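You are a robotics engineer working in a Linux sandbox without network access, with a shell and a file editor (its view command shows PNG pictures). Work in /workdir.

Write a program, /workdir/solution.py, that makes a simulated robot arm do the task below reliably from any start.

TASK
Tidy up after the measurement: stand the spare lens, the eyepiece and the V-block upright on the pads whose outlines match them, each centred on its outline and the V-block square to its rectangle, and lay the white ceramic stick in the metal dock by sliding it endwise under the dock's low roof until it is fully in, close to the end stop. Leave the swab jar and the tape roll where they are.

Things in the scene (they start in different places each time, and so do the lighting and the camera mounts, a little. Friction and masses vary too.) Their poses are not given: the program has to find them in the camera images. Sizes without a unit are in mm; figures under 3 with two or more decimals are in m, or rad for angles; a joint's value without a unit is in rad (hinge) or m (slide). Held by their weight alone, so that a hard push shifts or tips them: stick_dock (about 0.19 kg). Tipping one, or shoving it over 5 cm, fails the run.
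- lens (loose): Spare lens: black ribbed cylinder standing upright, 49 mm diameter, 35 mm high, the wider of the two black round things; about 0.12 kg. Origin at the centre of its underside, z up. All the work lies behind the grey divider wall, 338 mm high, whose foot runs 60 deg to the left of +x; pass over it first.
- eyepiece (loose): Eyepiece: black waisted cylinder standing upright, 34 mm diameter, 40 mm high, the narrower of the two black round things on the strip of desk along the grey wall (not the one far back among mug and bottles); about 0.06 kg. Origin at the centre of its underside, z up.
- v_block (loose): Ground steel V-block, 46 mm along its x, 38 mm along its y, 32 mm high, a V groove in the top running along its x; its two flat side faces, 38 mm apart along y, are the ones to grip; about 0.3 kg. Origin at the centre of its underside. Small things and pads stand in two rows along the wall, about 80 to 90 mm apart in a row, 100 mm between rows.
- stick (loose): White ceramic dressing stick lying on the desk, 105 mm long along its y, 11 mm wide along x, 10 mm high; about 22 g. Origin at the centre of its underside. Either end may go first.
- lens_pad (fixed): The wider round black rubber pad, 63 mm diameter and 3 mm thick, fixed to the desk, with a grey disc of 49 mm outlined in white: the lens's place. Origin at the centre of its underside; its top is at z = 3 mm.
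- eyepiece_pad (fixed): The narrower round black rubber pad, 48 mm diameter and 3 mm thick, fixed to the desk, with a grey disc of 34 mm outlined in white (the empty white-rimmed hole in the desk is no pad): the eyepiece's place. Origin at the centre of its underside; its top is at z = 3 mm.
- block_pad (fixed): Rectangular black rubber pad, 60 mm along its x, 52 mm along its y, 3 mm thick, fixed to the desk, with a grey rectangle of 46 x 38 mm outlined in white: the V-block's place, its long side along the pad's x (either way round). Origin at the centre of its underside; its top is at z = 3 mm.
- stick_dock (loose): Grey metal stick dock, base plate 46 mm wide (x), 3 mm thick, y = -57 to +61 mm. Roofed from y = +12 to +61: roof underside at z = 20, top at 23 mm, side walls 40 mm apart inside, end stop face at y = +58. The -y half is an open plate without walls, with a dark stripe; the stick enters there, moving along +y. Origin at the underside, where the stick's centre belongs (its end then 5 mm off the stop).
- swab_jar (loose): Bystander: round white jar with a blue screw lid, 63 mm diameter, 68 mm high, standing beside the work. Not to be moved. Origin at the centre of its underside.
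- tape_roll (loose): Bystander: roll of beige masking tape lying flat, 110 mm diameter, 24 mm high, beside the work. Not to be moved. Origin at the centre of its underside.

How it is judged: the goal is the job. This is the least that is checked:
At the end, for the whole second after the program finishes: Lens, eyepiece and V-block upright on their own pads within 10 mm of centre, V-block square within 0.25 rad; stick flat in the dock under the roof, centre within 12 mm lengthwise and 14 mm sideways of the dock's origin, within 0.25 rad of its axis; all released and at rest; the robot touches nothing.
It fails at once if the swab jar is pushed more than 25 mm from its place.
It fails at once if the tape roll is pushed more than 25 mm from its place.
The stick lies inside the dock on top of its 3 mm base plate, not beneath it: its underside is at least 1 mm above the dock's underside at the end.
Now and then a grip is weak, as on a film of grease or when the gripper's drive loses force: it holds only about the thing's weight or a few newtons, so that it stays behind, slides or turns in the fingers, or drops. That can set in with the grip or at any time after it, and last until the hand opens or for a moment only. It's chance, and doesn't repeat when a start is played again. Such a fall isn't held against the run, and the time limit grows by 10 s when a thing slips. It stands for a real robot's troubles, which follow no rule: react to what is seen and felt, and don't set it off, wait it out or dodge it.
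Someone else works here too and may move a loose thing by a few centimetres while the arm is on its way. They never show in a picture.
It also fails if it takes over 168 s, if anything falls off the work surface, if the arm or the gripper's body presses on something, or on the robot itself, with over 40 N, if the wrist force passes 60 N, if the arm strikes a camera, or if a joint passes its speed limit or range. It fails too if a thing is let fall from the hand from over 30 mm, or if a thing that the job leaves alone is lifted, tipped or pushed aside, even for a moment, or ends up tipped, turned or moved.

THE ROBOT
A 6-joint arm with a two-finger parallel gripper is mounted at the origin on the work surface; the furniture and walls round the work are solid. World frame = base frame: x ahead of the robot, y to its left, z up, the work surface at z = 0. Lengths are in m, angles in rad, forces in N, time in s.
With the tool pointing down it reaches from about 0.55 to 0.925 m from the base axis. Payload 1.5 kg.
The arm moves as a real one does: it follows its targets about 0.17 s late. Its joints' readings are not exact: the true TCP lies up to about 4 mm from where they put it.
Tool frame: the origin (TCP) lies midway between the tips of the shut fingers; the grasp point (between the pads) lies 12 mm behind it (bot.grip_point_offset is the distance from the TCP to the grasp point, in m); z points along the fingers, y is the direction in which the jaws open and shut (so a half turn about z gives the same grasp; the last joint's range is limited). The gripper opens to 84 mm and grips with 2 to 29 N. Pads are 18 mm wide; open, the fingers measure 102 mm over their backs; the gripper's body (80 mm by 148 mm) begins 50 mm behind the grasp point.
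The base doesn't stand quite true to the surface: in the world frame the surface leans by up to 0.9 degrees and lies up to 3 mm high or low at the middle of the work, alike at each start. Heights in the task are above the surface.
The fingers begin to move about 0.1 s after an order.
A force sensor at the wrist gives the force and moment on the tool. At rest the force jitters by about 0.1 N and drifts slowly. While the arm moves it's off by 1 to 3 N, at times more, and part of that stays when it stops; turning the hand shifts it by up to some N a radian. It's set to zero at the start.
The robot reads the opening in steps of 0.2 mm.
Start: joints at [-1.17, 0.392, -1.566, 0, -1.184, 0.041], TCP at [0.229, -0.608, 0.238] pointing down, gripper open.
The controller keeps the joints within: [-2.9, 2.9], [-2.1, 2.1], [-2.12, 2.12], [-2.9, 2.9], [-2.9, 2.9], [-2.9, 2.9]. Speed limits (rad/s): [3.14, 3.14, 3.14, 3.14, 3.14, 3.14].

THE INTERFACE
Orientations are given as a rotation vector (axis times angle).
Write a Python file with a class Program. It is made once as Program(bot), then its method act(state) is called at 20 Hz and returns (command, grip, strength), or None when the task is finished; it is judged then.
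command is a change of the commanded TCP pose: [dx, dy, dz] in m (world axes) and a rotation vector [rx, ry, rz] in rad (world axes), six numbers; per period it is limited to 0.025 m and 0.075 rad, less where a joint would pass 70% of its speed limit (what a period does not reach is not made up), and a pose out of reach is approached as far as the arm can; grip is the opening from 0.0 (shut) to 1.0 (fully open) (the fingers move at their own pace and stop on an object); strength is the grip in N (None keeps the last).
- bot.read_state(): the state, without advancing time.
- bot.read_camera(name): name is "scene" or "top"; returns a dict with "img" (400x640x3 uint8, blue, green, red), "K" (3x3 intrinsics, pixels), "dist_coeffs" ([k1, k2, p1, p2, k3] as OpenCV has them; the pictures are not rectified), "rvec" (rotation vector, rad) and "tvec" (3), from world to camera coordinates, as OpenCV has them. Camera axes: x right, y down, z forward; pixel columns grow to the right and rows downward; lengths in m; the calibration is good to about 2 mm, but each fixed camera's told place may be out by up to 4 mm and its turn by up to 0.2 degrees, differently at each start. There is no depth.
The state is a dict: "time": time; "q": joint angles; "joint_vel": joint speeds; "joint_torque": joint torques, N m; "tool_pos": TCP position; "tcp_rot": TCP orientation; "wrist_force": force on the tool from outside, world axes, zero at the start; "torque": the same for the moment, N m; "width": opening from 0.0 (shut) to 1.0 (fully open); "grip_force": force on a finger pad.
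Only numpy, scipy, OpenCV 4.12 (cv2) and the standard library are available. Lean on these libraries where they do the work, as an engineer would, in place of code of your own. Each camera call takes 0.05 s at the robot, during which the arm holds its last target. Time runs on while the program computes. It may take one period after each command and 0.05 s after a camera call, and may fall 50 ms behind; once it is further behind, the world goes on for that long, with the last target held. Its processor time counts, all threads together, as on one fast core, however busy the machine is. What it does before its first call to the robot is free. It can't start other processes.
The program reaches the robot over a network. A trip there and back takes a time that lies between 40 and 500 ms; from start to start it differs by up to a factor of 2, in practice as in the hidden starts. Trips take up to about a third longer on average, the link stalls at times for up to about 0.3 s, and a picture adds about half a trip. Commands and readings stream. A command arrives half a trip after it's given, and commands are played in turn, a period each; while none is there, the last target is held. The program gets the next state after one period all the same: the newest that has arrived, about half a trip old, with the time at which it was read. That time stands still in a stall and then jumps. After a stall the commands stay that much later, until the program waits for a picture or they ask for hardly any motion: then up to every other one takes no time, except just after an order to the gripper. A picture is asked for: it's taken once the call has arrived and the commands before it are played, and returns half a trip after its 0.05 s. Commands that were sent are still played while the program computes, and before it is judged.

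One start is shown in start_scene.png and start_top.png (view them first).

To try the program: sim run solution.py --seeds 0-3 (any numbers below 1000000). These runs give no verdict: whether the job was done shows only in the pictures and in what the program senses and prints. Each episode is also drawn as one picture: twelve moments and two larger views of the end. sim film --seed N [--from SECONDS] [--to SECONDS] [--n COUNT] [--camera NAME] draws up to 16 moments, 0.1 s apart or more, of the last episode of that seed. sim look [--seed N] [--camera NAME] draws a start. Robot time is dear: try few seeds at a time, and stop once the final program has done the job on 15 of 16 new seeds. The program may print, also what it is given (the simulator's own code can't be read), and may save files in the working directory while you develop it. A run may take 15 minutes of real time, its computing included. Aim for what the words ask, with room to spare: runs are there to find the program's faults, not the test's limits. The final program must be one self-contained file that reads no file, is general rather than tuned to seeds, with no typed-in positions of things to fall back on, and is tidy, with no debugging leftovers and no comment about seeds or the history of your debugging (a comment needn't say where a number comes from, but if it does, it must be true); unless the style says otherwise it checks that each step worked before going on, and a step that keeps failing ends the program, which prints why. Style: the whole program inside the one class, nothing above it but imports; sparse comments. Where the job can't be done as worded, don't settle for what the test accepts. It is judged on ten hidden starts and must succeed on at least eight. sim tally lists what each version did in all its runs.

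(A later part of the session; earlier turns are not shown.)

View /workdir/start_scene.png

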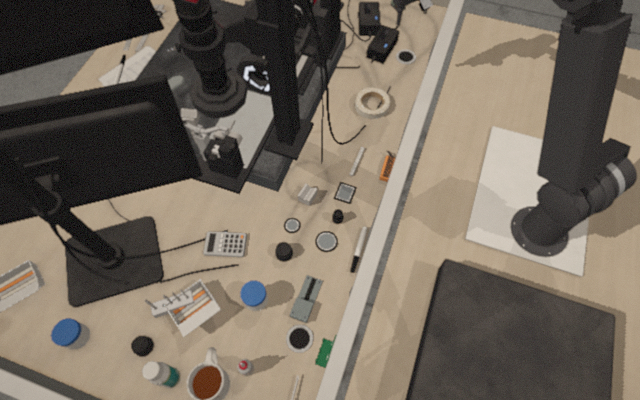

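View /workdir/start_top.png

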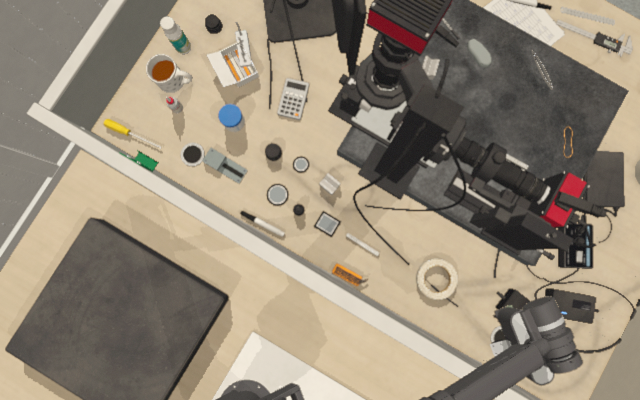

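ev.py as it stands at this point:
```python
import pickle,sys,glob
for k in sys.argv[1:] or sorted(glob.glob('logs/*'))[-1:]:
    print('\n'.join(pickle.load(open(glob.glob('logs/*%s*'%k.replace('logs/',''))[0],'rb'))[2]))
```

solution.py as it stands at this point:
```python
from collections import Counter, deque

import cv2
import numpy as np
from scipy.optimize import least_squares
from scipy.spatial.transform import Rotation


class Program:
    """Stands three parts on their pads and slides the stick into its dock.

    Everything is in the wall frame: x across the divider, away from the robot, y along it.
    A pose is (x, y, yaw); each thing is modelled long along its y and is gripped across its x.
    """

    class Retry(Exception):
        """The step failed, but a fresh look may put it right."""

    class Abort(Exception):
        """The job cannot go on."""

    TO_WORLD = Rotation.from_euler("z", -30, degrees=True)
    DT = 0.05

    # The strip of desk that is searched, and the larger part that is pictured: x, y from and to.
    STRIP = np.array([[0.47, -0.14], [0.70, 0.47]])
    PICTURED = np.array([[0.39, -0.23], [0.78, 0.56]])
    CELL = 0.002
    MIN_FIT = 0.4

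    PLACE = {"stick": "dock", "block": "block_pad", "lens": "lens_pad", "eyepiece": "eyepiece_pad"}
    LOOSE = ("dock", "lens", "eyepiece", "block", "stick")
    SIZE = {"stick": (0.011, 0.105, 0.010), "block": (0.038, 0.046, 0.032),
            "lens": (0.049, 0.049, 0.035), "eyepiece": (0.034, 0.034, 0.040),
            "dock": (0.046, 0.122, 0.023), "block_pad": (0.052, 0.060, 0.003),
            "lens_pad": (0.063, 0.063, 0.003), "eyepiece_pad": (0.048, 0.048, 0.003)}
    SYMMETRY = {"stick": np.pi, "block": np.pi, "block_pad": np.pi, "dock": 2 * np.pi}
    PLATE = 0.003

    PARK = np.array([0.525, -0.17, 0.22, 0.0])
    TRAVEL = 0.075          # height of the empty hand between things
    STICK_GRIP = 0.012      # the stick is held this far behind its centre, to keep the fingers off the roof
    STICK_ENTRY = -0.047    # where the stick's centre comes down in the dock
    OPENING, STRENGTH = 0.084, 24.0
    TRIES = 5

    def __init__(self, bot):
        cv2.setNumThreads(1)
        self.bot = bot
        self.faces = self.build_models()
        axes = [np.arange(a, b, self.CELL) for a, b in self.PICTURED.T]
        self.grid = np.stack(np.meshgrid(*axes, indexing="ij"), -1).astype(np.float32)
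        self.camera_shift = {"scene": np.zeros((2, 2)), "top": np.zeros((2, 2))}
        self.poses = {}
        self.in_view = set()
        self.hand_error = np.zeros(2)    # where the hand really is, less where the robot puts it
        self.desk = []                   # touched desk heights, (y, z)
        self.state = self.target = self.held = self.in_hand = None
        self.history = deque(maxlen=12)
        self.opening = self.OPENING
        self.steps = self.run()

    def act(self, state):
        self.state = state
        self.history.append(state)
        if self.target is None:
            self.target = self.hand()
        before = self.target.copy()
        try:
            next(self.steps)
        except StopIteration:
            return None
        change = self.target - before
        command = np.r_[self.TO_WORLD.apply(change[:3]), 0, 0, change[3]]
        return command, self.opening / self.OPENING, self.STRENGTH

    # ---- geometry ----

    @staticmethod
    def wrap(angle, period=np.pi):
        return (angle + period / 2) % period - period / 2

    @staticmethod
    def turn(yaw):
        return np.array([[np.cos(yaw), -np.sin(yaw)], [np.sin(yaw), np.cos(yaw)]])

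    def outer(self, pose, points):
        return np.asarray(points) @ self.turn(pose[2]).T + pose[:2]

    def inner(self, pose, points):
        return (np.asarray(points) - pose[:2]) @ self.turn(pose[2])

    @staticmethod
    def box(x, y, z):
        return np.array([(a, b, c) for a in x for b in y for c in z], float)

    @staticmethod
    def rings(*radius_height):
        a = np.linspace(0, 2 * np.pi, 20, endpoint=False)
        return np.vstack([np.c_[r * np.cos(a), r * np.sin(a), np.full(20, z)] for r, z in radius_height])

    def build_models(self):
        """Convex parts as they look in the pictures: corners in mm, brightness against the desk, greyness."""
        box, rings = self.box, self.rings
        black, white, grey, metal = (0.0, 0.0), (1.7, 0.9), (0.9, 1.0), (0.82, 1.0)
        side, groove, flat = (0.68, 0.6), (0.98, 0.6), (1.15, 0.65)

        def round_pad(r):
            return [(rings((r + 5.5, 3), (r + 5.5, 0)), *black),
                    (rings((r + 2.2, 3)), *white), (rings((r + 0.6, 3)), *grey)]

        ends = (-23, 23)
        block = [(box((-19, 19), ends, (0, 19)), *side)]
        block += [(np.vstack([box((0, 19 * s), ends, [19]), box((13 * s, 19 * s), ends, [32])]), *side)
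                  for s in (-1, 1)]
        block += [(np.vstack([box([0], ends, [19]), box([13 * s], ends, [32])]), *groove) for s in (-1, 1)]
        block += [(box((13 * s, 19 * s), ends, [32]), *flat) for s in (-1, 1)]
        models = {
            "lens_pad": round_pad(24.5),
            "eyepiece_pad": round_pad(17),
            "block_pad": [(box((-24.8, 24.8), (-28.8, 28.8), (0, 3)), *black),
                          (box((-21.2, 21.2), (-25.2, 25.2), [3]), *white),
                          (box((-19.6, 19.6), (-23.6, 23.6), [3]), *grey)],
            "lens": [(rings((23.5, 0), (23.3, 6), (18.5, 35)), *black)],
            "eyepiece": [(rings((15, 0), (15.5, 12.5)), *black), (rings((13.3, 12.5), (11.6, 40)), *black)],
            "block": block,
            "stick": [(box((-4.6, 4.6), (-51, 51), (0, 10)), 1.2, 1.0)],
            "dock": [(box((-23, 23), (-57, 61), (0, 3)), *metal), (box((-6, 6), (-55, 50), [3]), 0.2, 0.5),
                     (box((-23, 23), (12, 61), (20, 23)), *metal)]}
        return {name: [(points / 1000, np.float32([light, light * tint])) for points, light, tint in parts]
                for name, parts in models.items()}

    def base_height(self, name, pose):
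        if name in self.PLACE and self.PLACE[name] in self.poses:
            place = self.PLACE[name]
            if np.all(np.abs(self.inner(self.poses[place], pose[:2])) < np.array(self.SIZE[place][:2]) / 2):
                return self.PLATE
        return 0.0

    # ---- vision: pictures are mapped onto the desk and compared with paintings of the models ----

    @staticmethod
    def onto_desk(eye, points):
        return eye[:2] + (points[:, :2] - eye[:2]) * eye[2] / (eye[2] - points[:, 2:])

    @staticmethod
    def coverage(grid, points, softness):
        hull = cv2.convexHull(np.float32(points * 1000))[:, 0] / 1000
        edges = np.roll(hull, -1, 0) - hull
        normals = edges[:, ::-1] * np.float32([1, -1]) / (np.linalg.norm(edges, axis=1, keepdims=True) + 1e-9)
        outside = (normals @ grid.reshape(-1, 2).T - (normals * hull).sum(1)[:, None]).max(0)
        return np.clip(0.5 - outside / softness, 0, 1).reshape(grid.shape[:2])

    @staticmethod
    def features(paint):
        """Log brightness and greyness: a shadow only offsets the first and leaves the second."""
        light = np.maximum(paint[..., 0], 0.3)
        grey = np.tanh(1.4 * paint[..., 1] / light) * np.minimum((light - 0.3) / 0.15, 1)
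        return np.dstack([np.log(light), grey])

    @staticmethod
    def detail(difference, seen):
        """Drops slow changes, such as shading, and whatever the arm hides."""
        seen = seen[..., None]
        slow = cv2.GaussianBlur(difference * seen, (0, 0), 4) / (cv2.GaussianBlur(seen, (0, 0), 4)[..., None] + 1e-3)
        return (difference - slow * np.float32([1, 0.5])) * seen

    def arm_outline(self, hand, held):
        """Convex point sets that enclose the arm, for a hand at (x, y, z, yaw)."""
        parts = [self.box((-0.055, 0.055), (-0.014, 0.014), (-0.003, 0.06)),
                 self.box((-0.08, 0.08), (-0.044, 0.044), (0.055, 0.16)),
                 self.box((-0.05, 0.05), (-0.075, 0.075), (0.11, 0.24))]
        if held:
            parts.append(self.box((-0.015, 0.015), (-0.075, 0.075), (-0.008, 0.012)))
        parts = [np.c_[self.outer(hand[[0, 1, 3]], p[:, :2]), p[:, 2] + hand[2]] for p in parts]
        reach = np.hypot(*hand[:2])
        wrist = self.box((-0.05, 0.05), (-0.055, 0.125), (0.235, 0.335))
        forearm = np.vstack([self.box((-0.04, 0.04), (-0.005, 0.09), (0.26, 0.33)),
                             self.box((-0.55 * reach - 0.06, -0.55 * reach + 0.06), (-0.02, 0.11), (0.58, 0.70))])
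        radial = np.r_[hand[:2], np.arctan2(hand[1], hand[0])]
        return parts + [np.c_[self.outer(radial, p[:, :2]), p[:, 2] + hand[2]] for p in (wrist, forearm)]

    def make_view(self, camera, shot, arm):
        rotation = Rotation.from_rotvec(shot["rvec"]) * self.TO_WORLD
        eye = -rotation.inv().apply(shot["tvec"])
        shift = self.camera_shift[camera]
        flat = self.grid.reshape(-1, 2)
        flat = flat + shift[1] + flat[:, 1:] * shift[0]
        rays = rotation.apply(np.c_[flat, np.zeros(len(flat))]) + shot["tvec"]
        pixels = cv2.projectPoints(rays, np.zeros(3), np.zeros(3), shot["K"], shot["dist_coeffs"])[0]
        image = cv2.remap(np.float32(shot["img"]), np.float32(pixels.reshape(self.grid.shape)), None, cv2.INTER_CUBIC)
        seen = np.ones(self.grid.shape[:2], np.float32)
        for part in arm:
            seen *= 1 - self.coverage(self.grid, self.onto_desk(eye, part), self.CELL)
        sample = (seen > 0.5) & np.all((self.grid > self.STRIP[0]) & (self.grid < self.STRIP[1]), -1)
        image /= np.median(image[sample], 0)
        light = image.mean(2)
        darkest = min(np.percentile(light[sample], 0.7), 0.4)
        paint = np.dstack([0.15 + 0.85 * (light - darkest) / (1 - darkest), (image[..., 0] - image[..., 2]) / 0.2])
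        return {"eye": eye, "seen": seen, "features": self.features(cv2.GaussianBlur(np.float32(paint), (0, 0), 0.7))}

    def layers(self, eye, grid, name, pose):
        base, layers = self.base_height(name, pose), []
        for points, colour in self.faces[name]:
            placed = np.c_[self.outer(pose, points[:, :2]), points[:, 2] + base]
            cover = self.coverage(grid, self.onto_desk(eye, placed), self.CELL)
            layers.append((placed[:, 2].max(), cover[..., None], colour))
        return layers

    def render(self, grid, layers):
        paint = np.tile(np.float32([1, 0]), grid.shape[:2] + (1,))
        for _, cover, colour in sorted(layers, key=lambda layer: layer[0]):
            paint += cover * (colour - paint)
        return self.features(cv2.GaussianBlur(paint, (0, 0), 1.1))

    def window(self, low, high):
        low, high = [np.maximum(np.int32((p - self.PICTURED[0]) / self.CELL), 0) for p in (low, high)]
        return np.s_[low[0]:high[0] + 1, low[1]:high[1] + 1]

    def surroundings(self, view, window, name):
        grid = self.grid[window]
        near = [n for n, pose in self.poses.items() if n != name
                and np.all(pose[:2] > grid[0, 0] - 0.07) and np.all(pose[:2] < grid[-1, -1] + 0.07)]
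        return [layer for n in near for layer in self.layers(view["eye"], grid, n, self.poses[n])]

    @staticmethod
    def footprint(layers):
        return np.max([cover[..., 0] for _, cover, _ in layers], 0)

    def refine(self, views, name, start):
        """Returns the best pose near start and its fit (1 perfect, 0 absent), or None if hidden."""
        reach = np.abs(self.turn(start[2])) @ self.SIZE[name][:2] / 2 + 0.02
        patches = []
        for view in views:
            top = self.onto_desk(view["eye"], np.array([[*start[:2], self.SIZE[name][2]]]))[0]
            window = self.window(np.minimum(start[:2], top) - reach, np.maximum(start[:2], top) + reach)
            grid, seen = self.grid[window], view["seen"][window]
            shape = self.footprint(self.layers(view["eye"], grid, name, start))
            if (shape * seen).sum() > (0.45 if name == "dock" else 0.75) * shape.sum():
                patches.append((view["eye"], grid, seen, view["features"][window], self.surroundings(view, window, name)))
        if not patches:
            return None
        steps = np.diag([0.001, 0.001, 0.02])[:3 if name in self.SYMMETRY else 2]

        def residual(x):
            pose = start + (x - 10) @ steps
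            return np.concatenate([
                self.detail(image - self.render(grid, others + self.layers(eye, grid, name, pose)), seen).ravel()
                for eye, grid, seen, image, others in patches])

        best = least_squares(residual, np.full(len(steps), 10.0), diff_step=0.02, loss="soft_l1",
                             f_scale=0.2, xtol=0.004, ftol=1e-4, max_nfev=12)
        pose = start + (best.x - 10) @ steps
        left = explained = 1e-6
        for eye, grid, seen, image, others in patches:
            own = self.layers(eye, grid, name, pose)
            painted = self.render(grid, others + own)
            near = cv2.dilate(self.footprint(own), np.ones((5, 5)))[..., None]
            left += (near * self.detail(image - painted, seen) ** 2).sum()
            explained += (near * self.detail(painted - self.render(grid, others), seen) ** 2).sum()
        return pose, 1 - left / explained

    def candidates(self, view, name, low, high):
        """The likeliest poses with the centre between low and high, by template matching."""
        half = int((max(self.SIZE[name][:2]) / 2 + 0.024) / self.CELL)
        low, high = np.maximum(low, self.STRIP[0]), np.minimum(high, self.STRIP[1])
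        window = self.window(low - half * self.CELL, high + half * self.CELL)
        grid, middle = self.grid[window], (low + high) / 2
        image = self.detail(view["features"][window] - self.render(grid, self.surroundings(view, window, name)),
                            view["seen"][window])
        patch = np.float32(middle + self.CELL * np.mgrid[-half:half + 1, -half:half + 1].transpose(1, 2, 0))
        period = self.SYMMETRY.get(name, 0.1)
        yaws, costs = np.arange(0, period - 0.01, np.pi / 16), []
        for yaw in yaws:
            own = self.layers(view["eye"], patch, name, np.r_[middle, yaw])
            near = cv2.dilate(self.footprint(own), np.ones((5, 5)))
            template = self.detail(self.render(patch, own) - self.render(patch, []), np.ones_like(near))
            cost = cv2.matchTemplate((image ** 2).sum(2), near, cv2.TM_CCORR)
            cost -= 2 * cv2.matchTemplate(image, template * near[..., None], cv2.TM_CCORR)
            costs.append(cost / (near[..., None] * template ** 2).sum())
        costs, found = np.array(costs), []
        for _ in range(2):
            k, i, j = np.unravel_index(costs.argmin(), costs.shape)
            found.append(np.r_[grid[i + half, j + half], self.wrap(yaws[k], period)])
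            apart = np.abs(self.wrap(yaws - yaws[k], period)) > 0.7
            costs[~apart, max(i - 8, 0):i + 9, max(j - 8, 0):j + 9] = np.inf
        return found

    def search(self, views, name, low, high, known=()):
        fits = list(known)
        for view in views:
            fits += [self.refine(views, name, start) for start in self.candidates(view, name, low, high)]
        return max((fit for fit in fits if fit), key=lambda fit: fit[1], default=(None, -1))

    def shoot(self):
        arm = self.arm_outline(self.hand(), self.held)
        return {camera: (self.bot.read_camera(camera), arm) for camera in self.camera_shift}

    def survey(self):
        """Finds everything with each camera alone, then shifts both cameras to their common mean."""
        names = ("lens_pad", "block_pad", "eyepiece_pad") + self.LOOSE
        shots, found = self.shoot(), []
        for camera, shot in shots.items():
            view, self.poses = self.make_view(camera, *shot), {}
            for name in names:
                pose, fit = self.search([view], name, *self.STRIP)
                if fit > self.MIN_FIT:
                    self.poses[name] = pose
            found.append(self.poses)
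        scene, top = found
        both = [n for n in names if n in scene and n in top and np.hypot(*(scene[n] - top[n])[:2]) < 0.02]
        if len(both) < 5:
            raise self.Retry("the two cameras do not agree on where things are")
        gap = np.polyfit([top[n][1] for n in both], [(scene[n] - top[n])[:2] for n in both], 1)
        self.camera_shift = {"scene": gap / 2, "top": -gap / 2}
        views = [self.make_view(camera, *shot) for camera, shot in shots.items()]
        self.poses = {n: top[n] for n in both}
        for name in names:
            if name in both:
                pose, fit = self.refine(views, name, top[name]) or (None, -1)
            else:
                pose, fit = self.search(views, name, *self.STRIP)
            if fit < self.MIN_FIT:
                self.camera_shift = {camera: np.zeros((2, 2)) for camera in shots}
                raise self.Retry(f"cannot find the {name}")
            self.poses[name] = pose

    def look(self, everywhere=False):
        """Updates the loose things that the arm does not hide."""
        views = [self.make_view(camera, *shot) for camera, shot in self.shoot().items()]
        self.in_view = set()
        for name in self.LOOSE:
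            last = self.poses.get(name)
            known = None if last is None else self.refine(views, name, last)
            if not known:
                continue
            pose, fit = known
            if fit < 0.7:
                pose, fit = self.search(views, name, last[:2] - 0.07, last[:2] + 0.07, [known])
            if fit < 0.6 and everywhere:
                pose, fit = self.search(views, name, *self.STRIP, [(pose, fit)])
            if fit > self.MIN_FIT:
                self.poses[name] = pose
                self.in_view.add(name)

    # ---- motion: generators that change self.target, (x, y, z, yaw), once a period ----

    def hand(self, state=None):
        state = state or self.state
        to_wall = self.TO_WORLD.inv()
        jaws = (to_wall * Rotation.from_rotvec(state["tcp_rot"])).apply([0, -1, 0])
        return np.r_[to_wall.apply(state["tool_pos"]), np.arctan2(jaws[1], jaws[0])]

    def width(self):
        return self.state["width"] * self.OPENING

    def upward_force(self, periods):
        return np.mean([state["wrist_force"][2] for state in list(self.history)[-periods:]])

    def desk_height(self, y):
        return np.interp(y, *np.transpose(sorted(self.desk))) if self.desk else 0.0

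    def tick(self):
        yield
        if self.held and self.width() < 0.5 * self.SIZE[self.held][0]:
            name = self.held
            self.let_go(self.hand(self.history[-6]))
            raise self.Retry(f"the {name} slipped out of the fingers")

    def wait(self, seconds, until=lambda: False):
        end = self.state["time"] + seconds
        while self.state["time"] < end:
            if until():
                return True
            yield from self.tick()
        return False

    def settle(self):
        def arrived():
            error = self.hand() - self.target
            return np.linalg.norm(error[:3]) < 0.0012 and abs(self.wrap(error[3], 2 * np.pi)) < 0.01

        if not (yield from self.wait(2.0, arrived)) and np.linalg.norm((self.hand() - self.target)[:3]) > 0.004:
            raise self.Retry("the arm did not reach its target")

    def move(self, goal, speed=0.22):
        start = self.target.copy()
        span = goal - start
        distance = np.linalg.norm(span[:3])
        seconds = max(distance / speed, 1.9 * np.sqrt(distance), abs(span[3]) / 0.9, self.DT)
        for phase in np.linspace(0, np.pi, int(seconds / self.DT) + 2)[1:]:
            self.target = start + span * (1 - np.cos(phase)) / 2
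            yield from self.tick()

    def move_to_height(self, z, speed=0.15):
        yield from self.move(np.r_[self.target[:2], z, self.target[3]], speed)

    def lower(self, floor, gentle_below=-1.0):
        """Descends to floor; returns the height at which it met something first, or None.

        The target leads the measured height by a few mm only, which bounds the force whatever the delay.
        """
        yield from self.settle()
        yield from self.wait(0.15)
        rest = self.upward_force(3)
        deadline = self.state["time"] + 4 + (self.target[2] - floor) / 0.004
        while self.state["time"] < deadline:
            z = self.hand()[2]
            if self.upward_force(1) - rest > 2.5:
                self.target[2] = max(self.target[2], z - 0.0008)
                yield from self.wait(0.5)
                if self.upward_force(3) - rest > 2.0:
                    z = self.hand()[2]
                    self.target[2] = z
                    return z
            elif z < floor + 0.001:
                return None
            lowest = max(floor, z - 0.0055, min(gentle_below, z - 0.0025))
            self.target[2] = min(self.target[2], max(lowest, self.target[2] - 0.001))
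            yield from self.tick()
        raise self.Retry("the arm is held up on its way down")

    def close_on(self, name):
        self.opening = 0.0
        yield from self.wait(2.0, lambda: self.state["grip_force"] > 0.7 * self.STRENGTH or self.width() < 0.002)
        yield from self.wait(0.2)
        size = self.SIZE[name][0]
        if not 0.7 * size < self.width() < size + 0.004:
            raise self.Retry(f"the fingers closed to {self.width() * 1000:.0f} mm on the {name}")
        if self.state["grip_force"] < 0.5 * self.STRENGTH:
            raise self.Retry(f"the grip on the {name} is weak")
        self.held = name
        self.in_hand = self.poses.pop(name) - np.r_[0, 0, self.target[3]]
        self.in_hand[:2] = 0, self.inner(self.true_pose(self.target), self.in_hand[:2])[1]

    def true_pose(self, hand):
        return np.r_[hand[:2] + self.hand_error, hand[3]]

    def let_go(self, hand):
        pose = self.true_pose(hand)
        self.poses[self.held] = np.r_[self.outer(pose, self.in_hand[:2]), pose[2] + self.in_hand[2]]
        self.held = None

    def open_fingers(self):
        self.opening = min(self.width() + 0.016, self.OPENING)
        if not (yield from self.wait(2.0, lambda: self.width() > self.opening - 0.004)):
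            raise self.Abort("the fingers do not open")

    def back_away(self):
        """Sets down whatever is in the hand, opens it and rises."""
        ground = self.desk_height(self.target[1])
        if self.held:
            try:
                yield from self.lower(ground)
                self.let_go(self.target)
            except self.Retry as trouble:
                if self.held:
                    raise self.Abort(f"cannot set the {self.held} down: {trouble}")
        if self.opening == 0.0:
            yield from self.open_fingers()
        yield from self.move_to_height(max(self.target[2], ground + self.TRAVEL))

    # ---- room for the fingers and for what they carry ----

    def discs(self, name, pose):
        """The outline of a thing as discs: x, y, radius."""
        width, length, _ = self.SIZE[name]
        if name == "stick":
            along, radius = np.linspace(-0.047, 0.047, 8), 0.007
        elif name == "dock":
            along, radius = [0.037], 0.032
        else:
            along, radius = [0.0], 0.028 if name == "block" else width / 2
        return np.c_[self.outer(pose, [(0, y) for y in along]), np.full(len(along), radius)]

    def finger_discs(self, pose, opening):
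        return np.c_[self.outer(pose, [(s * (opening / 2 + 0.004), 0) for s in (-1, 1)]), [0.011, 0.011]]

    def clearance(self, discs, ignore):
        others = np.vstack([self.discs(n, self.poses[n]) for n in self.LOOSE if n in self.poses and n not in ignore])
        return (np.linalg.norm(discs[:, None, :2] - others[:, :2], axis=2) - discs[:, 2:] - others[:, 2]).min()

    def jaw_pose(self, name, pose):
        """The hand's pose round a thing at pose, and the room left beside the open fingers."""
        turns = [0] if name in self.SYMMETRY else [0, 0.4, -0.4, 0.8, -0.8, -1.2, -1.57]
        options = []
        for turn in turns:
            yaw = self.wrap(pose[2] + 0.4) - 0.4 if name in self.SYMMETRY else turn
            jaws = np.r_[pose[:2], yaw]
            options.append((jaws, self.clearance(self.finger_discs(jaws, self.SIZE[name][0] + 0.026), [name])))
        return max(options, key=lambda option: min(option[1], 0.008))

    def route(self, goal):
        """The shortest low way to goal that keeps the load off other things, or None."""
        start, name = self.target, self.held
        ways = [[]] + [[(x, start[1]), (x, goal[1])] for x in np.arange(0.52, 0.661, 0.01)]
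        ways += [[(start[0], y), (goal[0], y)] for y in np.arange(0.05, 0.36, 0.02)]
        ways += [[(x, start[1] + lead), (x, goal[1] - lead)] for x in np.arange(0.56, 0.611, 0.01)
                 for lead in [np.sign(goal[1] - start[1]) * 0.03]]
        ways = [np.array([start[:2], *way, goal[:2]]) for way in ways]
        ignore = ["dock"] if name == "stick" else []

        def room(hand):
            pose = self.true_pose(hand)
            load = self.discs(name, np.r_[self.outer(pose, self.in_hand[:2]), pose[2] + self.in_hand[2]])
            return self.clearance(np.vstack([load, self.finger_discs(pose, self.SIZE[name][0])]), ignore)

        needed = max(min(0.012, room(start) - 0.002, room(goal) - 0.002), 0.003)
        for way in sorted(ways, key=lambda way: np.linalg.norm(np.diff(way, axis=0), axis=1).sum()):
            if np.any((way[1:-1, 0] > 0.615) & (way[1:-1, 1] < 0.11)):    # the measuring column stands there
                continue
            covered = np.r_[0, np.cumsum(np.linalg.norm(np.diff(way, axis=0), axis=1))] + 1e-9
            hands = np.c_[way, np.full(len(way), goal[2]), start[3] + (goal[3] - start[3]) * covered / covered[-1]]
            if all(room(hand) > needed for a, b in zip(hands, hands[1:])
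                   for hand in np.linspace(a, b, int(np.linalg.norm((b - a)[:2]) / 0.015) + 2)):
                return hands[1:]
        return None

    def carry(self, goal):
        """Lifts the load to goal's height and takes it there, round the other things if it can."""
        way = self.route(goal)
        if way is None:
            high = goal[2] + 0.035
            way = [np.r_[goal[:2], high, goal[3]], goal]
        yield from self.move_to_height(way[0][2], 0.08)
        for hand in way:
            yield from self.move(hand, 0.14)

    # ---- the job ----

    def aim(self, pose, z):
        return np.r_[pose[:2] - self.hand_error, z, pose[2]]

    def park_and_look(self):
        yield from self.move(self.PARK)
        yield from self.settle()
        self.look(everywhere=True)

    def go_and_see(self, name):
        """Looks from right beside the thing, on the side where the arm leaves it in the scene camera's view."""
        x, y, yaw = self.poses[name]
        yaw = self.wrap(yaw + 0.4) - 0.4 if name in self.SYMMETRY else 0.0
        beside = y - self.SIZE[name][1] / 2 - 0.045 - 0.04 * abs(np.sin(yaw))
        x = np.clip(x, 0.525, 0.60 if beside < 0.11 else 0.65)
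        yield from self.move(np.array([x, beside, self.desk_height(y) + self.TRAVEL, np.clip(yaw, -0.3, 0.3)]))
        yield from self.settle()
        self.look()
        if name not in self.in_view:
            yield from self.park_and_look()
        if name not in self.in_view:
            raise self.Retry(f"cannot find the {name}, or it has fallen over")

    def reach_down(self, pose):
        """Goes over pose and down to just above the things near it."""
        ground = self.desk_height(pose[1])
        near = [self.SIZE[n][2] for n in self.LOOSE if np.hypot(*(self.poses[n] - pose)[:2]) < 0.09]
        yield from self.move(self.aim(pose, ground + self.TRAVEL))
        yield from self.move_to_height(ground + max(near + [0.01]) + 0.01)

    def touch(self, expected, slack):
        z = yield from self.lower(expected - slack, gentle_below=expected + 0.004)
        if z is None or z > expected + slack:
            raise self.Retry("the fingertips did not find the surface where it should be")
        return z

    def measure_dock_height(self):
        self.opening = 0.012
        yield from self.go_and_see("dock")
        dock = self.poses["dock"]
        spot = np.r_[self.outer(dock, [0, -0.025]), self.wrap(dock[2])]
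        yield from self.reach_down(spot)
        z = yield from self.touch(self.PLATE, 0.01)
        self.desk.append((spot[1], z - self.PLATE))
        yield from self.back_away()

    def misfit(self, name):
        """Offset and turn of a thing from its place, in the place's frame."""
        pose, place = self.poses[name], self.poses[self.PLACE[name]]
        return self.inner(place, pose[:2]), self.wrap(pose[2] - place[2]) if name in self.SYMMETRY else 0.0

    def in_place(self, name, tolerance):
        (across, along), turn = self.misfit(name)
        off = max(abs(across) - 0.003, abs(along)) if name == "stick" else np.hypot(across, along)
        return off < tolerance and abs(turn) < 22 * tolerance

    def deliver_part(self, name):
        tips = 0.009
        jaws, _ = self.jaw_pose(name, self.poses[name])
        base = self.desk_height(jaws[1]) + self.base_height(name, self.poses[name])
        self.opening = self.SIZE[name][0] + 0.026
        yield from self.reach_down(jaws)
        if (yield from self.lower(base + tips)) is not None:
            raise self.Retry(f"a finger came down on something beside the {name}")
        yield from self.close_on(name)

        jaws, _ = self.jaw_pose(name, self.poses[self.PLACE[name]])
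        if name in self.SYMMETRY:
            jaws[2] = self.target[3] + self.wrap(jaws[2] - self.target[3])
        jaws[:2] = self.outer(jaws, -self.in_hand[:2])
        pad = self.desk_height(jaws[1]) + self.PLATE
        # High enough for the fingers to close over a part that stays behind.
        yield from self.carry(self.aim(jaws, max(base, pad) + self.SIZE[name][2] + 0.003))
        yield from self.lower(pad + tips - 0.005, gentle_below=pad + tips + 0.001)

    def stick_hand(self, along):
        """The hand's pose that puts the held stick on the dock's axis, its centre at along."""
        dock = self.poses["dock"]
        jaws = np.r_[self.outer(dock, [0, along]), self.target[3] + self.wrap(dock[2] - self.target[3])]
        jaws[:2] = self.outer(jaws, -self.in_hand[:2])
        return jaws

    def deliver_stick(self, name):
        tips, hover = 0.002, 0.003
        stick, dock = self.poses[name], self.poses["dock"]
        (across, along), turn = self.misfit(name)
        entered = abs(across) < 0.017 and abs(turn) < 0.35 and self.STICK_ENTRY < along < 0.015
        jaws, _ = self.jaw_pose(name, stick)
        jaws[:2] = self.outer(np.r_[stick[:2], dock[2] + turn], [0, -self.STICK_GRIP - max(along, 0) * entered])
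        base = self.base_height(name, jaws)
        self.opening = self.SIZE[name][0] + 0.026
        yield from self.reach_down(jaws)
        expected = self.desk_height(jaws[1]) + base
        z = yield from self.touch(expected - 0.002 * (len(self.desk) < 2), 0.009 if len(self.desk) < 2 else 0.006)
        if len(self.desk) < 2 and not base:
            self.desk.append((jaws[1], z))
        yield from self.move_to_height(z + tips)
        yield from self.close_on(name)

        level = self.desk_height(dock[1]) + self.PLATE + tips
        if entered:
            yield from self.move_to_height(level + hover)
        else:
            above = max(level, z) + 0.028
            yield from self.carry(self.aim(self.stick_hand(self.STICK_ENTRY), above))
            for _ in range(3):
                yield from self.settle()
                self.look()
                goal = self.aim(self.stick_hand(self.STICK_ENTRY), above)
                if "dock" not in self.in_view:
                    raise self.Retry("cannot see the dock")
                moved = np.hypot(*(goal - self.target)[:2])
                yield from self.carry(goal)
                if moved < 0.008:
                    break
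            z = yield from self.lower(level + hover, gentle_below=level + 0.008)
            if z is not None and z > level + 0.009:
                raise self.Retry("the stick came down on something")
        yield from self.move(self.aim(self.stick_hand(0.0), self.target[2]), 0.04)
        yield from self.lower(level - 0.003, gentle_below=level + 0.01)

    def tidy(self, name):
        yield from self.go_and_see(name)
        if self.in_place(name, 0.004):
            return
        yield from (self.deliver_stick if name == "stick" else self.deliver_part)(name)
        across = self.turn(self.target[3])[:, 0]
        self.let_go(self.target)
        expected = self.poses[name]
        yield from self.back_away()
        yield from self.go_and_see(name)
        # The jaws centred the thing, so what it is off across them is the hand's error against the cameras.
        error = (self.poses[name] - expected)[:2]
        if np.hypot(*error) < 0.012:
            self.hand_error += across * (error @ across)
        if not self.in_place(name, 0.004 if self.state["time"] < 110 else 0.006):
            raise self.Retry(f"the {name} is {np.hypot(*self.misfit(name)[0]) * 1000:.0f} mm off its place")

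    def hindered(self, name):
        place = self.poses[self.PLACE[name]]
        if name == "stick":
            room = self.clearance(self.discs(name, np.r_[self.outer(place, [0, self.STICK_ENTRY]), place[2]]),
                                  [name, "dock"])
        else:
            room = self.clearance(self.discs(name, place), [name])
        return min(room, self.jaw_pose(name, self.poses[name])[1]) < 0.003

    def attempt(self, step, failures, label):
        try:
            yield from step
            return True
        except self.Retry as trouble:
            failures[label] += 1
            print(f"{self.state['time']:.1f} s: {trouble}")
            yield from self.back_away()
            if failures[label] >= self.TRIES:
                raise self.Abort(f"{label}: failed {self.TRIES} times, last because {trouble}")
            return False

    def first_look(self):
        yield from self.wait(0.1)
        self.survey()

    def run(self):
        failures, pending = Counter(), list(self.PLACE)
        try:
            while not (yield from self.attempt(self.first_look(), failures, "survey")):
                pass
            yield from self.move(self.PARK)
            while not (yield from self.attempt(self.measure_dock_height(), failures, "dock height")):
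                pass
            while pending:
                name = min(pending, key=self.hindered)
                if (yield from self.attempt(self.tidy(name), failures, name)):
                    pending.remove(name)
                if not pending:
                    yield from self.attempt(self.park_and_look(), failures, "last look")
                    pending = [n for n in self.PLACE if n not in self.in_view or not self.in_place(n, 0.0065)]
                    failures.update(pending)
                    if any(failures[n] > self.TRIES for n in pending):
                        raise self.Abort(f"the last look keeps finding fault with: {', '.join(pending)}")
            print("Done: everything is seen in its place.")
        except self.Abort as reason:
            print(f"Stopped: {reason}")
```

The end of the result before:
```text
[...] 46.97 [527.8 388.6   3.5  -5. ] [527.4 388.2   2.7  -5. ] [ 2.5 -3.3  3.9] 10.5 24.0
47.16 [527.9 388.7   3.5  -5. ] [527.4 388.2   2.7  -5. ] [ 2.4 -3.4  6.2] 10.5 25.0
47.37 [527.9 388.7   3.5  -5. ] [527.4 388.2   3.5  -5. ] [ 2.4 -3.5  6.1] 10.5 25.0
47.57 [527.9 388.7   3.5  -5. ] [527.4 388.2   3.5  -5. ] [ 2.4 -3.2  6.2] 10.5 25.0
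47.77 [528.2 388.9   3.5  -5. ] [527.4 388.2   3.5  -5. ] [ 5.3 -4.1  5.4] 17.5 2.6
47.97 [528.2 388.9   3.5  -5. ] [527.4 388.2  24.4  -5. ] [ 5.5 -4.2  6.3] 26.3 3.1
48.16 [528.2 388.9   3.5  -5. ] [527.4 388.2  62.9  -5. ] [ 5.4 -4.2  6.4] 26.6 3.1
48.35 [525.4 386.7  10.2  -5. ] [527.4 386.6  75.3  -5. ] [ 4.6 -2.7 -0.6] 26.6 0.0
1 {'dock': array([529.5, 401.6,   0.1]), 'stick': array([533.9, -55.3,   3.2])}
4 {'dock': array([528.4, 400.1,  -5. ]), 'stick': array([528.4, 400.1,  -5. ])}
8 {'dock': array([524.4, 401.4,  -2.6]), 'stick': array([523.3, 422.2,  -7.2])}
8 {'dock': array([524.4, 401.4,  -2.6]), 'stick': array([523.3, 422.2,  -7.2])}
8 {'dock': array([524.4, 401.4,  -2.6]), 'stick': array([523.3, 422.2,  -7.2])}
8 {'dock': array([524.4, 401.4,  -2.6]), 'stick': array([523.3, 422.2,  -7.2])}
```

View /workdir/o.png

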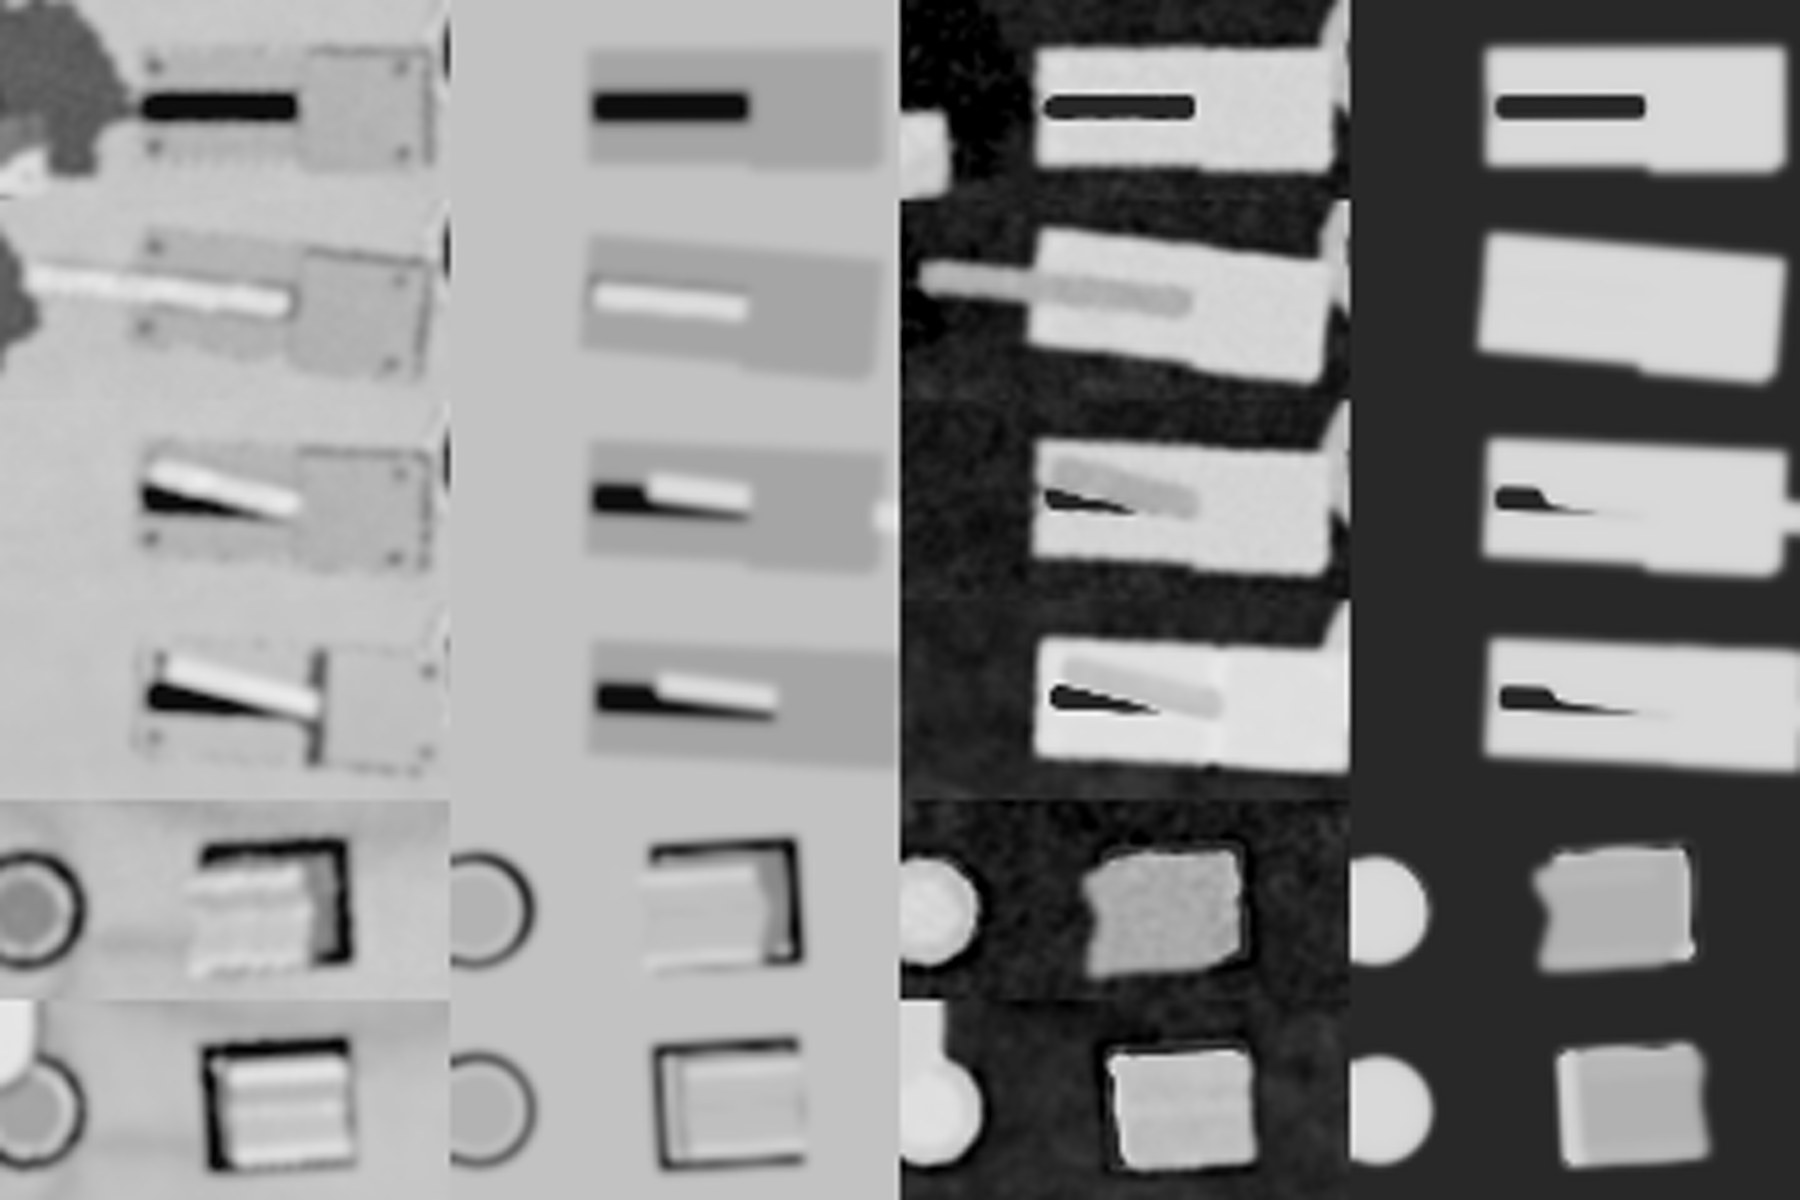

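```bash
cd /workdir; python3 - <<'E'
s=open('solution.py').read()
def rep(a,b):
    global s
    assert s.count(a)==1,(s.count(a),a); s=s.replace(a,b)
def between(a,b,new):
    global s
    i=s.index(a); j=s.index(b,i); s=s[:i]+new+s[j:]
rep('''            explained += (near * self.detail(painted - self.render(grid, others), seen) ** 2).sum()
        return pose, 1 - left / explained''','''            without += (near * self.detail(image - self.render(grid, others), seen) ** 2).sum()
        return pose, 1 - left / without''')
rep('left = explained = 1e-6','left = without = 1e-6')
rep('''            painted = self.render(grid, others + own)
''','')
rep('self.detail(image - painted, seen)','self.detail(image - self.render(grid, others + own), seen)')
rep('its fit (1 perfect, 0 absent), or None if hidden."""','the share of the picture there that it explains; None if hidden."""')
rep('''            fits += [self.refine(views, name, start) for start in self.candidates(view, name, low, high)]
''','''            fits += [self.refine(views, name, start) for start in self.candidates(view, name, low, high)]
        if self.PLACE.get(name) in self.poses:    # on its place a thing does not look like its template
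            place = self.poses[self.PLACE[name]]
            starts = [(-0.003, 0.15), (-0.003, -0.15), (-0.025, 0)] if name == "stick" else [(0, 0)]
            if np.all((low < place[:2]) & (place[:2] < high)):
                fits += [self.refine(views, name, np.r_[self.outer(place, [0, y]), place[2] + turn]) for y, turn in starts]
''')
rep('z - 0.0055','z - 0.007')
between('        width, length, _ = self.SIZE[name]\n        if name == "stick":\n            along','    def clearance','''        if name == "stick":
            centres, radius = [(0, y) for y in np.linspace(-0.047, 0.047, 8)], 0.007
        elif name == "dock":
            centres, radius = [(x, y) for x in (-0.01, 0.01) for y in (0.025, 0.048)], 0.015
        elif name == "block":
            centres, radius = [(x, y) for x in (-0.008, 0.008) for y in (-0.012, 0.012)], 0.013
        else:
            centres, radius = [(0, 0)], self.SIZE[name][0] / 2
        return np.c_[self.outer(pose, centres), np.full(len(centres), radius)]

    def finger_discs(self, pose, opening):
        centres = [(side * (opening / 2 + 0.0045), y) for side in (-1, 1) for y in (-0.005, 0.005)]
        return np.c_[self.outer(pose, centres), np.full(4, 0.006)]

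    def load_room(self, hand):
        pose, name = self.true_pose(hand), self.held
        discs = np.vstack([self.discs(name, self.load_pose(hand)), self.finger_discs(pose, self.SIZE[name][0])])
        return self.clearance(discs, [self.PLACE[name]])

''')
between('    def let_go','    def open_fingers','''    def load_pose(self, hand):
        pose = self.true_pose(hand)
        return np.r_[self.outer(pose, self.in_hand[:2]), pose[2] + self.in_hand[2]]

    def let_go(self, hand):
        self.poses[self.held] = self.load_pose(hand)
        self.held = None

''')
between('        ignore = ["dock"] if name','        for way in sorted','''        needed = max(min(0.009, self.load_room(start) - 0.002, self.load_room(goal) - 0.002), 0.003)
''')
rep('start, name = self.target, self.held','start = self.target')
rep('all(room(hand) > needed','all(self.load_room(hand) > needed')
rep('np.arange(0.56, 0.611, 0.01)','np.arange(0.56, 0.611, 0.005)')
rep('''            high = goal[2] + 0.035
            way = [np.r_[goal[:2], high, goal[3]], goal]''','''            high = self.desk_height(goal[1]) + self.TRAVEL + 0.005
            way = [np.r_[goal[:2], high, goal[3]], goal]''')
rep('''        if z is None or z > expected + slack:
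            raise self.Retry("the fingertips did not find the surface where it should be")
''','''        if z is None or z > expected + slack:
            raise self.Retry("the fingertips did not find the surface where it should be")
        # Joint friction keeps the tips pressed down until the target is well above them.
        yield from self.move_to_height(z + 0.007)
        if not (yield from self.wait(2.0, lambda: self.hand()[2] > z + 0.003)):
            raise self.Retry("the fingertips did not lift off")
''')
rep('''        yield from self.close_on(name)

        jaws, _''','''        yield from self.close_on(name)
        tips = self.hand()[2] - base

        jaws, _''')
rep('yield from self.lower(pad + tips - 0.005, gentle_below=pad + tips + 0.001)','yield from self.lower(pad + tips - 0.0015)')
between('        expected = self.desk_height(jaws[1]) + base\n','    def tidy','''        first = len(self.desk) < 2
        z = yield from self.touch(self.desk_height(jaws[1]) + base, 0.012 if first else 0.006)
        if first and not base:
            self.desk.append((jaws[1], z))
        yield from self.lower(z + 0.0025)
        yield from self.close_on(name)

        level = self.desk_height(dock[1]) + self.PLATE + self.hand()[2] - z    # of the hand, with the stick on the plate
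        if entered:
            yield from self.move_to_height(level + hover)
            yield from self.settle()
        else:
            yield from self.line_up_with_dock(max(level, z) + 0.028)
            z = yield from self.lower(level + hover, gentle_below=level + 0.006)
            if z is not None and z > level + 0.009:
                raise self.Retry("the stick came down on something")
        yield from self.move(self.aim(self.stick_hand(0.0), self.target[2]), 0.03)
        yield from self.lower(level - 0.0005)

    def line_up_with_dock(self, z):
        """Takes the stick over the dock's open end, after a look from further back."""
        for _ in range(3):
            dock = self.poses["dock"]
            back = self.aim(self.stick_hand(self.STICK_ENTRY - 0.045), z)
            if self.load_room(back) < 0.006:
                back[2] += 0.03
            yield from self.carry(back)
            yield from self.settle()
            self.look()
            if "dock" not in self.in_view:
                yield from self.move_to_height(z + 0.04)
                yield from self.park_and_look()
                yield from self.move(np.r_[self.target[0], 0, z + 0.04, 0])
            elif np.hypot(*(self.poses["dock"] - dock)[:2]) < 0.02:
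                yield from self.carry(self.aim(self.stick_hand(self.STICK_ENTRY), self.target[2]))
                yield from self.move_to_height(z)
                return
        raise self.Retry("cannot get a steady sight of the dock")

''')
rep('tips, hover = 0.002, 0.003','hover = 0.003')
rep('''        expected = self.poses[name]
''','''        expected = self.poses[name]
        yield from self.wait(0.15)
''')
rep('max(near + [0.01]) + 0.01)','max(near + [0.01]) + 0.008)')
rep('< 0.09]','< 0.075]')
rep('''            if "dock" not in self.in_view:
                yield from self.move_to_height(z + 0.04)
                yield from self.park_and_look()
                yield from self.move(np.r_[self.target[0], 0, z + 0.04, 0])
            elif np.hypot(*(self.poses["dock"] - dock)[:2]) < 0.02:
''','''            if "dock" not in self.in_view:
                yield from self.move_to_height(z + 0.04)
                yield from self.move(self.target + [0, -0.06, 0, 0])
                yield from self.settle()
                self.look(everywhere=True)
            elif np.hypot(*(self.poses["dock"] - dock)[:2]) < 0.02:
''')
rep('''        way = self.route(goal)
''','''        way = self.route(goal) if goal[2] > self.target[2] - 0.005 else None
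''')
rep('''            way = [np.r_[goal[:2], high, goal[3]], goal]''','''            way = [np.r_[goal[:2], max(high, goal[2]), goal[3]], goal]''')
open('solution.py','w').write(s)
E
python3 mkdev.py; sim run dev.py --seeds 0-2; for f in $(ls -t logs | head -3); do echo $f; python3 ev.py $f; done
```

```text
seed 0: ran (92.85 s, 5.48 s of it while the program computed)
  peaks (forces smoothed over 0.04 s; joint_speed as a share of its limit): {'wrist_N': 14.23, 'joint_speed': 0.53}
  printed:
    Done: everything is seen in its place.
    25374_2213 desk [376.6   0.3 -67.8  -4.4] herr [ 1.  -0.1] stick [-0.5  0.3] -0.00 block [-1.   1.3] 0.00 lens [1.8 2.8] 0.00 eyepiece [1.6 1.3] 0.00
seed 1: stopped at 97.82 s: the force at the wrist passed 60 N (97.82 s, 7.27 s of it while the program computed)
  peaks (forces smoothed over 0.04 s; joint_speed as a share of its limit): {'wrist_N': 60.1, 'joint_speed': 0.53}
seed 2: stopped at 93.57 s: the force at the wrist passed 60 N (93.57 s, 5.84 s of it while the program computed)
  peaks (forces smoothed over 0.04 s; joint_speed as a share of its limit): {'wrist_N': 60.28, 'joint_speed': 0.53}; upsets: ['lens was moved 19 mm at 14.6 s']
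seed 0 drawn, picture: /workdir/pics/film_18_0.png
seed 1 drawn, picture: /workdir/pics/film_18_1.png
seed 2 drawn, picture: /workdir/pics/film_18_2.png
3 run
25374_2213.pkl
7.3 look [529.2 295.2  75.7] cpu 0.15 dock 0.95 [ 0.1 -0.4  0.1] lens 0.87 [ 0.1 -0.3  0. ] eyepiece 0.84 [ 0.  -0.2  0. ] stick 0.99 [-0.   0.3  0.1]
13.2 lower floor -7.0 3.3 took 4.1 F 11.6
17.3 look [ 533.6 -154.4   75.8] cpu 0.18 dock 0.93 [-0.3  0.1 -0.2] lens 0.89 [-0.1  0.3  0. ] eyepiece 0.87 [-0.   0.1  0. ] block 0.94 [0.  0.  0.1] stick 0.94 [ 0.  -0.6 -0.3]
23.7 lower floor -11.7 -4.4 took 4.4 F 15.0
25.7 lower floor -1.9 None took 1.4 F 0.4
26.6 close stick 10.1 24.0
26.6 route cpu 0.02 [585.  -37.8 585.  267.8 529.1 297.8]
30.9 look [529.8 297.8  34.6] cpu 0.13 dock 0.95 [ 0.  -0.5  0.2] lens 0.88 [ 0.1 -0.3  0. ] eyepiece 0.85 [ 0.  -0.1  0. ]
30.9 route cpu 0.00 [529.4 342.3]
35.4 lower floor 9.1 None took 3.1 F 0.9
38.1 lower floor 5.6 None took 1.0 F 0.6
40.3 look [529.6 304.1  75.8] cpu 0.12 dock 0.92 [ 0.2 -0.2  0.2] lens 0.88 [-0. -0.  0.] eyepiece 0.84 [0. 0. 0.] stick 0.96 [-0.5  1.2 -0.4]
42.3 look [630.4 228.1  75.1] cpu 0.26 dock 0.93 [-0.2  1.1 -0.4] lens 0.50 [0.2 0.2 0. ] eyepiece 0.86 [-0.  -0.1  0. ] block 0.92 [-0.1 -0.3  0.1] stick 0.96 [-0.2 -0.3  0.1]
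47.4 lower floor 8.5 None took 3.2 F 0.8
48.3 close block 37.7 24.0
48.3 route cpu 0.00 [635.1 218.3]
53.0 lower floor 9.5 11.0 took 3.6 F 8.4
55.2 look [634.9 148.8  74.1] cpu 0.24 dock 0.93 [-0.1  0.1 -0.1] lens 0.89 [-0.3  0.2  0. ] eyepiece 0.34 LOST block 0.79 [-1.2  1.3 -0.3] stick 0.97 [ 0.1 -0.  -0. ]
57.3 look [534.2  84.3  73.4] cpu 0.65 dock 0.92 [ 0.  -0.2  0. ] lens 0.69 [ 0.  -0.3  0. ] block 0.64 [ 0.1 -0.1  0.7] stick 0.96 [-0.   0.3  0.1]
62.7 lower floor 6.9 None took 3.2 F 0.8
63.6 close lens 44.7 23.8
63.6 route cpu 0.00 [526.7 221.4]
68.2 lower floor 9.5 10.9 took 3.7 F 10.4
70.4 look [525.3 152.2  74. ] cpu 0.20 dock 0.91 [0.1 0.2 0.1] lens 0.77 [1.6 3.1 0. ] eyepiece 0.69 [-0.  -0.1  0. ] block 0.81 [-0.7  0.5 -0.9] stick 0.96 [-0.1 -0.3 -0.1]
72.9 look [537.1   3.8  73.1] cpu 0.69 dock 0.92 [-0.1 -0.2 -0.1] lens 0.75 [ 0.1 -0.2  0. ] eyepiece 0.69 [0.1 0.2 0. ] block 0.66 [ 0.5 -0.5  0.6] stick 0.97 [0.1 0.2 0.1]
78.8 lower floor 6.0 None took 3.6 F 0.0
79.9 close eyepiece 30.1 24.0
79.9 route cpu 0.00 [636.9 118.3]
85.1 lower floor 8.4 10.1 took 3.8 F 7.8
87.3 look [600.7  56.7  73.1] cpu 0.24 dock 0.92 [ 0.  -0.1  0. ] lens 0.83 [-0.1  0.   0. ] eyepiece 0.64 [1.  1.1 0. ] block 0.82 [-0.2  0.3 -0.4] stick 0.97 [0.  0.1 0. ]
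90.0 look [ 524.6 -169.5  219.3] cpu 0.78 dock 0.93 [-0.   0.1  0. ] lens 0.76 [ 0.2 -0.1  0. ] eyepiece 0.67 [0.6 0.3 0. ] block 0.67 [ 0.3 -0.2  0.5] stick 0.97 [ 0.  -0.1 -0. ]
24834_2213.pkl
7.1 look [529.3 295.3  75.7] cpu 0.14 dock 0.95 [ 0.1 -0.4  0.1] lens 0.88 [ 0.1 -0.3  0. ] eyepiece 0.84 [ 0.  -0.2  0. ] stick 0.99 [-0.   0.3  0.1]
13.6 lower floor -7.0 3.3 took 4.8 F 11.1
17.1 look [ 533.6 -154.3   75.8] cpu 0.22 dock 0.92 [-0.2  0.2 -0.1] lens 0.89 [-0.1  0.3  0. ] eyepiece 0.87 [-0.   0.1  0. ] block 0.93 [0.1 0.1 0. ] stick 0.95 [ 0.1 -0.6 -0.2]
23.6 lower floor -10.7 -4.4 took 4.6 F 15.5
24.6 close stick 10.3 30.5
24.6 route cpu 0.03 None
29.5 look [529.3 342.6  34.2] cpu 0.20 lens 0.88 [ 0.1 -0.3  0. ] eyepiece 0.85 [ 0.  -0.1  0. ] block 0.83 [-0.1  0.1 -1. ]
33.8 lower floor -0.1 2.9 took 4.3 F 15.8
35.9 look [529.7 257.8  75.5] cpu 0.18 dock 0.78 [-0.8 -1.8 -5. ] lens 0.86 [-0.1 -0.1  0. ] eyepiece 0.85 [0. 0. 0.] block 0.96 [-0.1 -0.4  1. ] stick 0.95 [-6.8 -0.6 -6.7]
42.5 lower floor -3.1 2.7 took 4.7 F 11.6
43.4 close stick 10.7 26.9
47.3 lower floor 2.3 3.5 took 2.6 F 5.9
49.5 look [528.9 299.4  75.7] cpu 0.91 dock 0.55 [-3.6  0.2  2.7] lens 0.88 [0. 0. 0.] eyepiece 0.84 [0. 0. 0.] stick 0.68 [-6.8 20.4  0.8]
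49.5 MOVED stick [-6.8 20.4  0.8] 0.68
52.0 look [630.5 227.7  75.1] cpu 0.23 dock 0.87 [-0.4  1.1 -0.3] lens 0.68 [0.4 0.2 0. ] eyepiece 0.87 [-0.  -0.1  0. ] block 0.92 [-0.  -0.2 -0.3] stick 0.70 [-0.2 -0.   0.2]
57.5 lower floor 8.5 None took 3.7 F 0.0
58.4 close block 37.7 24.0
58.4 route cpu 0.00 [634.5 218.3]
63.8 lower floor 5.6 11.0 took 4.3 F 12.1
65.9 look [634.8 148.2  74. ] cpu 0.60 dock 0.86 [-0.2 -0.  -0. ] lens 0.90 [-0.4  0.3  0. ] eyepiece 0.61 [-0.3  0.6  0. ] block 0.65 [-1.9  1.7  0.3] stick 0.75 [ 1.9  1.7 -3. ]
68.3 look [534.2  84.5  73.4] cpu 0.62 dock 0.87 [ 0.1 -0.   0. ] lens 0.74 [-0.1 -0.2  0. ] block 0.23 LOST stick 0.72 [-0.1 -0.1 -0.3]
75.0 lower floor 6.9 None took 4.5 F 0.9
75.9 close lens 44.7 23.8
75.9 route cpu 0.00 [526.8 221.4]
81.5 lower floor 5.6 10.9 took 4.6 F 12.6
83.5 look [525.3 152.3  74. ] cpu 0.64 dock 0.86 [0.  0.  0.1] lens 0.80 [1.7 3.1 0. ] eyepiece 0.72 [ 0.3 -0.5  0. ] block 0.55 [-0.2  0.1 -0.2] stick 0.71 [1.6 6.  0.1]
86.4 look [537.    4.   73.1] cpu 0.59 dock 0.86 [ 0.1  0.  -0. ] lens 0.77 [ 0.3 -0.4  0. ] eyepiece 0.74 [0.1 0.  0. ] block 0.25 LOST stick 0.71 [-0.3 -0.2 -0.3]
93.0 lower floor 6.0 None took 4.6 F 0.8
93.9 close eyepiece 30.1 24.0
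93.9 route cpu 0.00 [636.9 118.4]
100.0 lower floor 4.5 10.1 took 4.7 F 7.9
102.0 look [600.8  56.8  73.1] cpu 0.56 dock 0.86 [ 0. -0. -0.] lens 0.84 [-0.3  0.1  0. ] eyepiece 0.70 [1.2 1.  0. ] block 0.63 [-0.   0.  -0.1] stick 0.71 [-0.1 -0.1 -0. ]
105.1 look [525.2 324.2  75.8] cpu 0.71 dock 0.87 [0.1 1.  0.3] lens 0.75 [ 0.9 -1.3  0. ] eyepiece 0.73 [1.2 0.3 0. ] block 0.09 LOST stick 0.69 [-0.6  0.1  1.4]
109.8 lower floor -2.7 23.1 took 2.3 F 20.6
111.2 look [525.4 326.7  75.8] cpu 0.48 dock 0.88 [ 0.2 -0.3 -0.4] lens 0.76 [-0. -0.  0.] eyepiece 0.72 [0. 0. 0.] block 0.09 LOST stick 0.70 [0.9 2.1 0.4]
115.7 lower floor -2.7 23.2 took 2.3 F 20.7
117.4 look [525.4 329.4  75.9] cpu 0.64 dock 0.89 [ 0.4  0.2 -0. ] lens 0.77 [0. 0. 0.] eyepiece 0.72 [0. 0. 0.] block 0.10 LOST stick 0.68 [0.8 2.1 0.3]
122.0 lower floor -2.7 23.2 took 2.3 F 20.7
```

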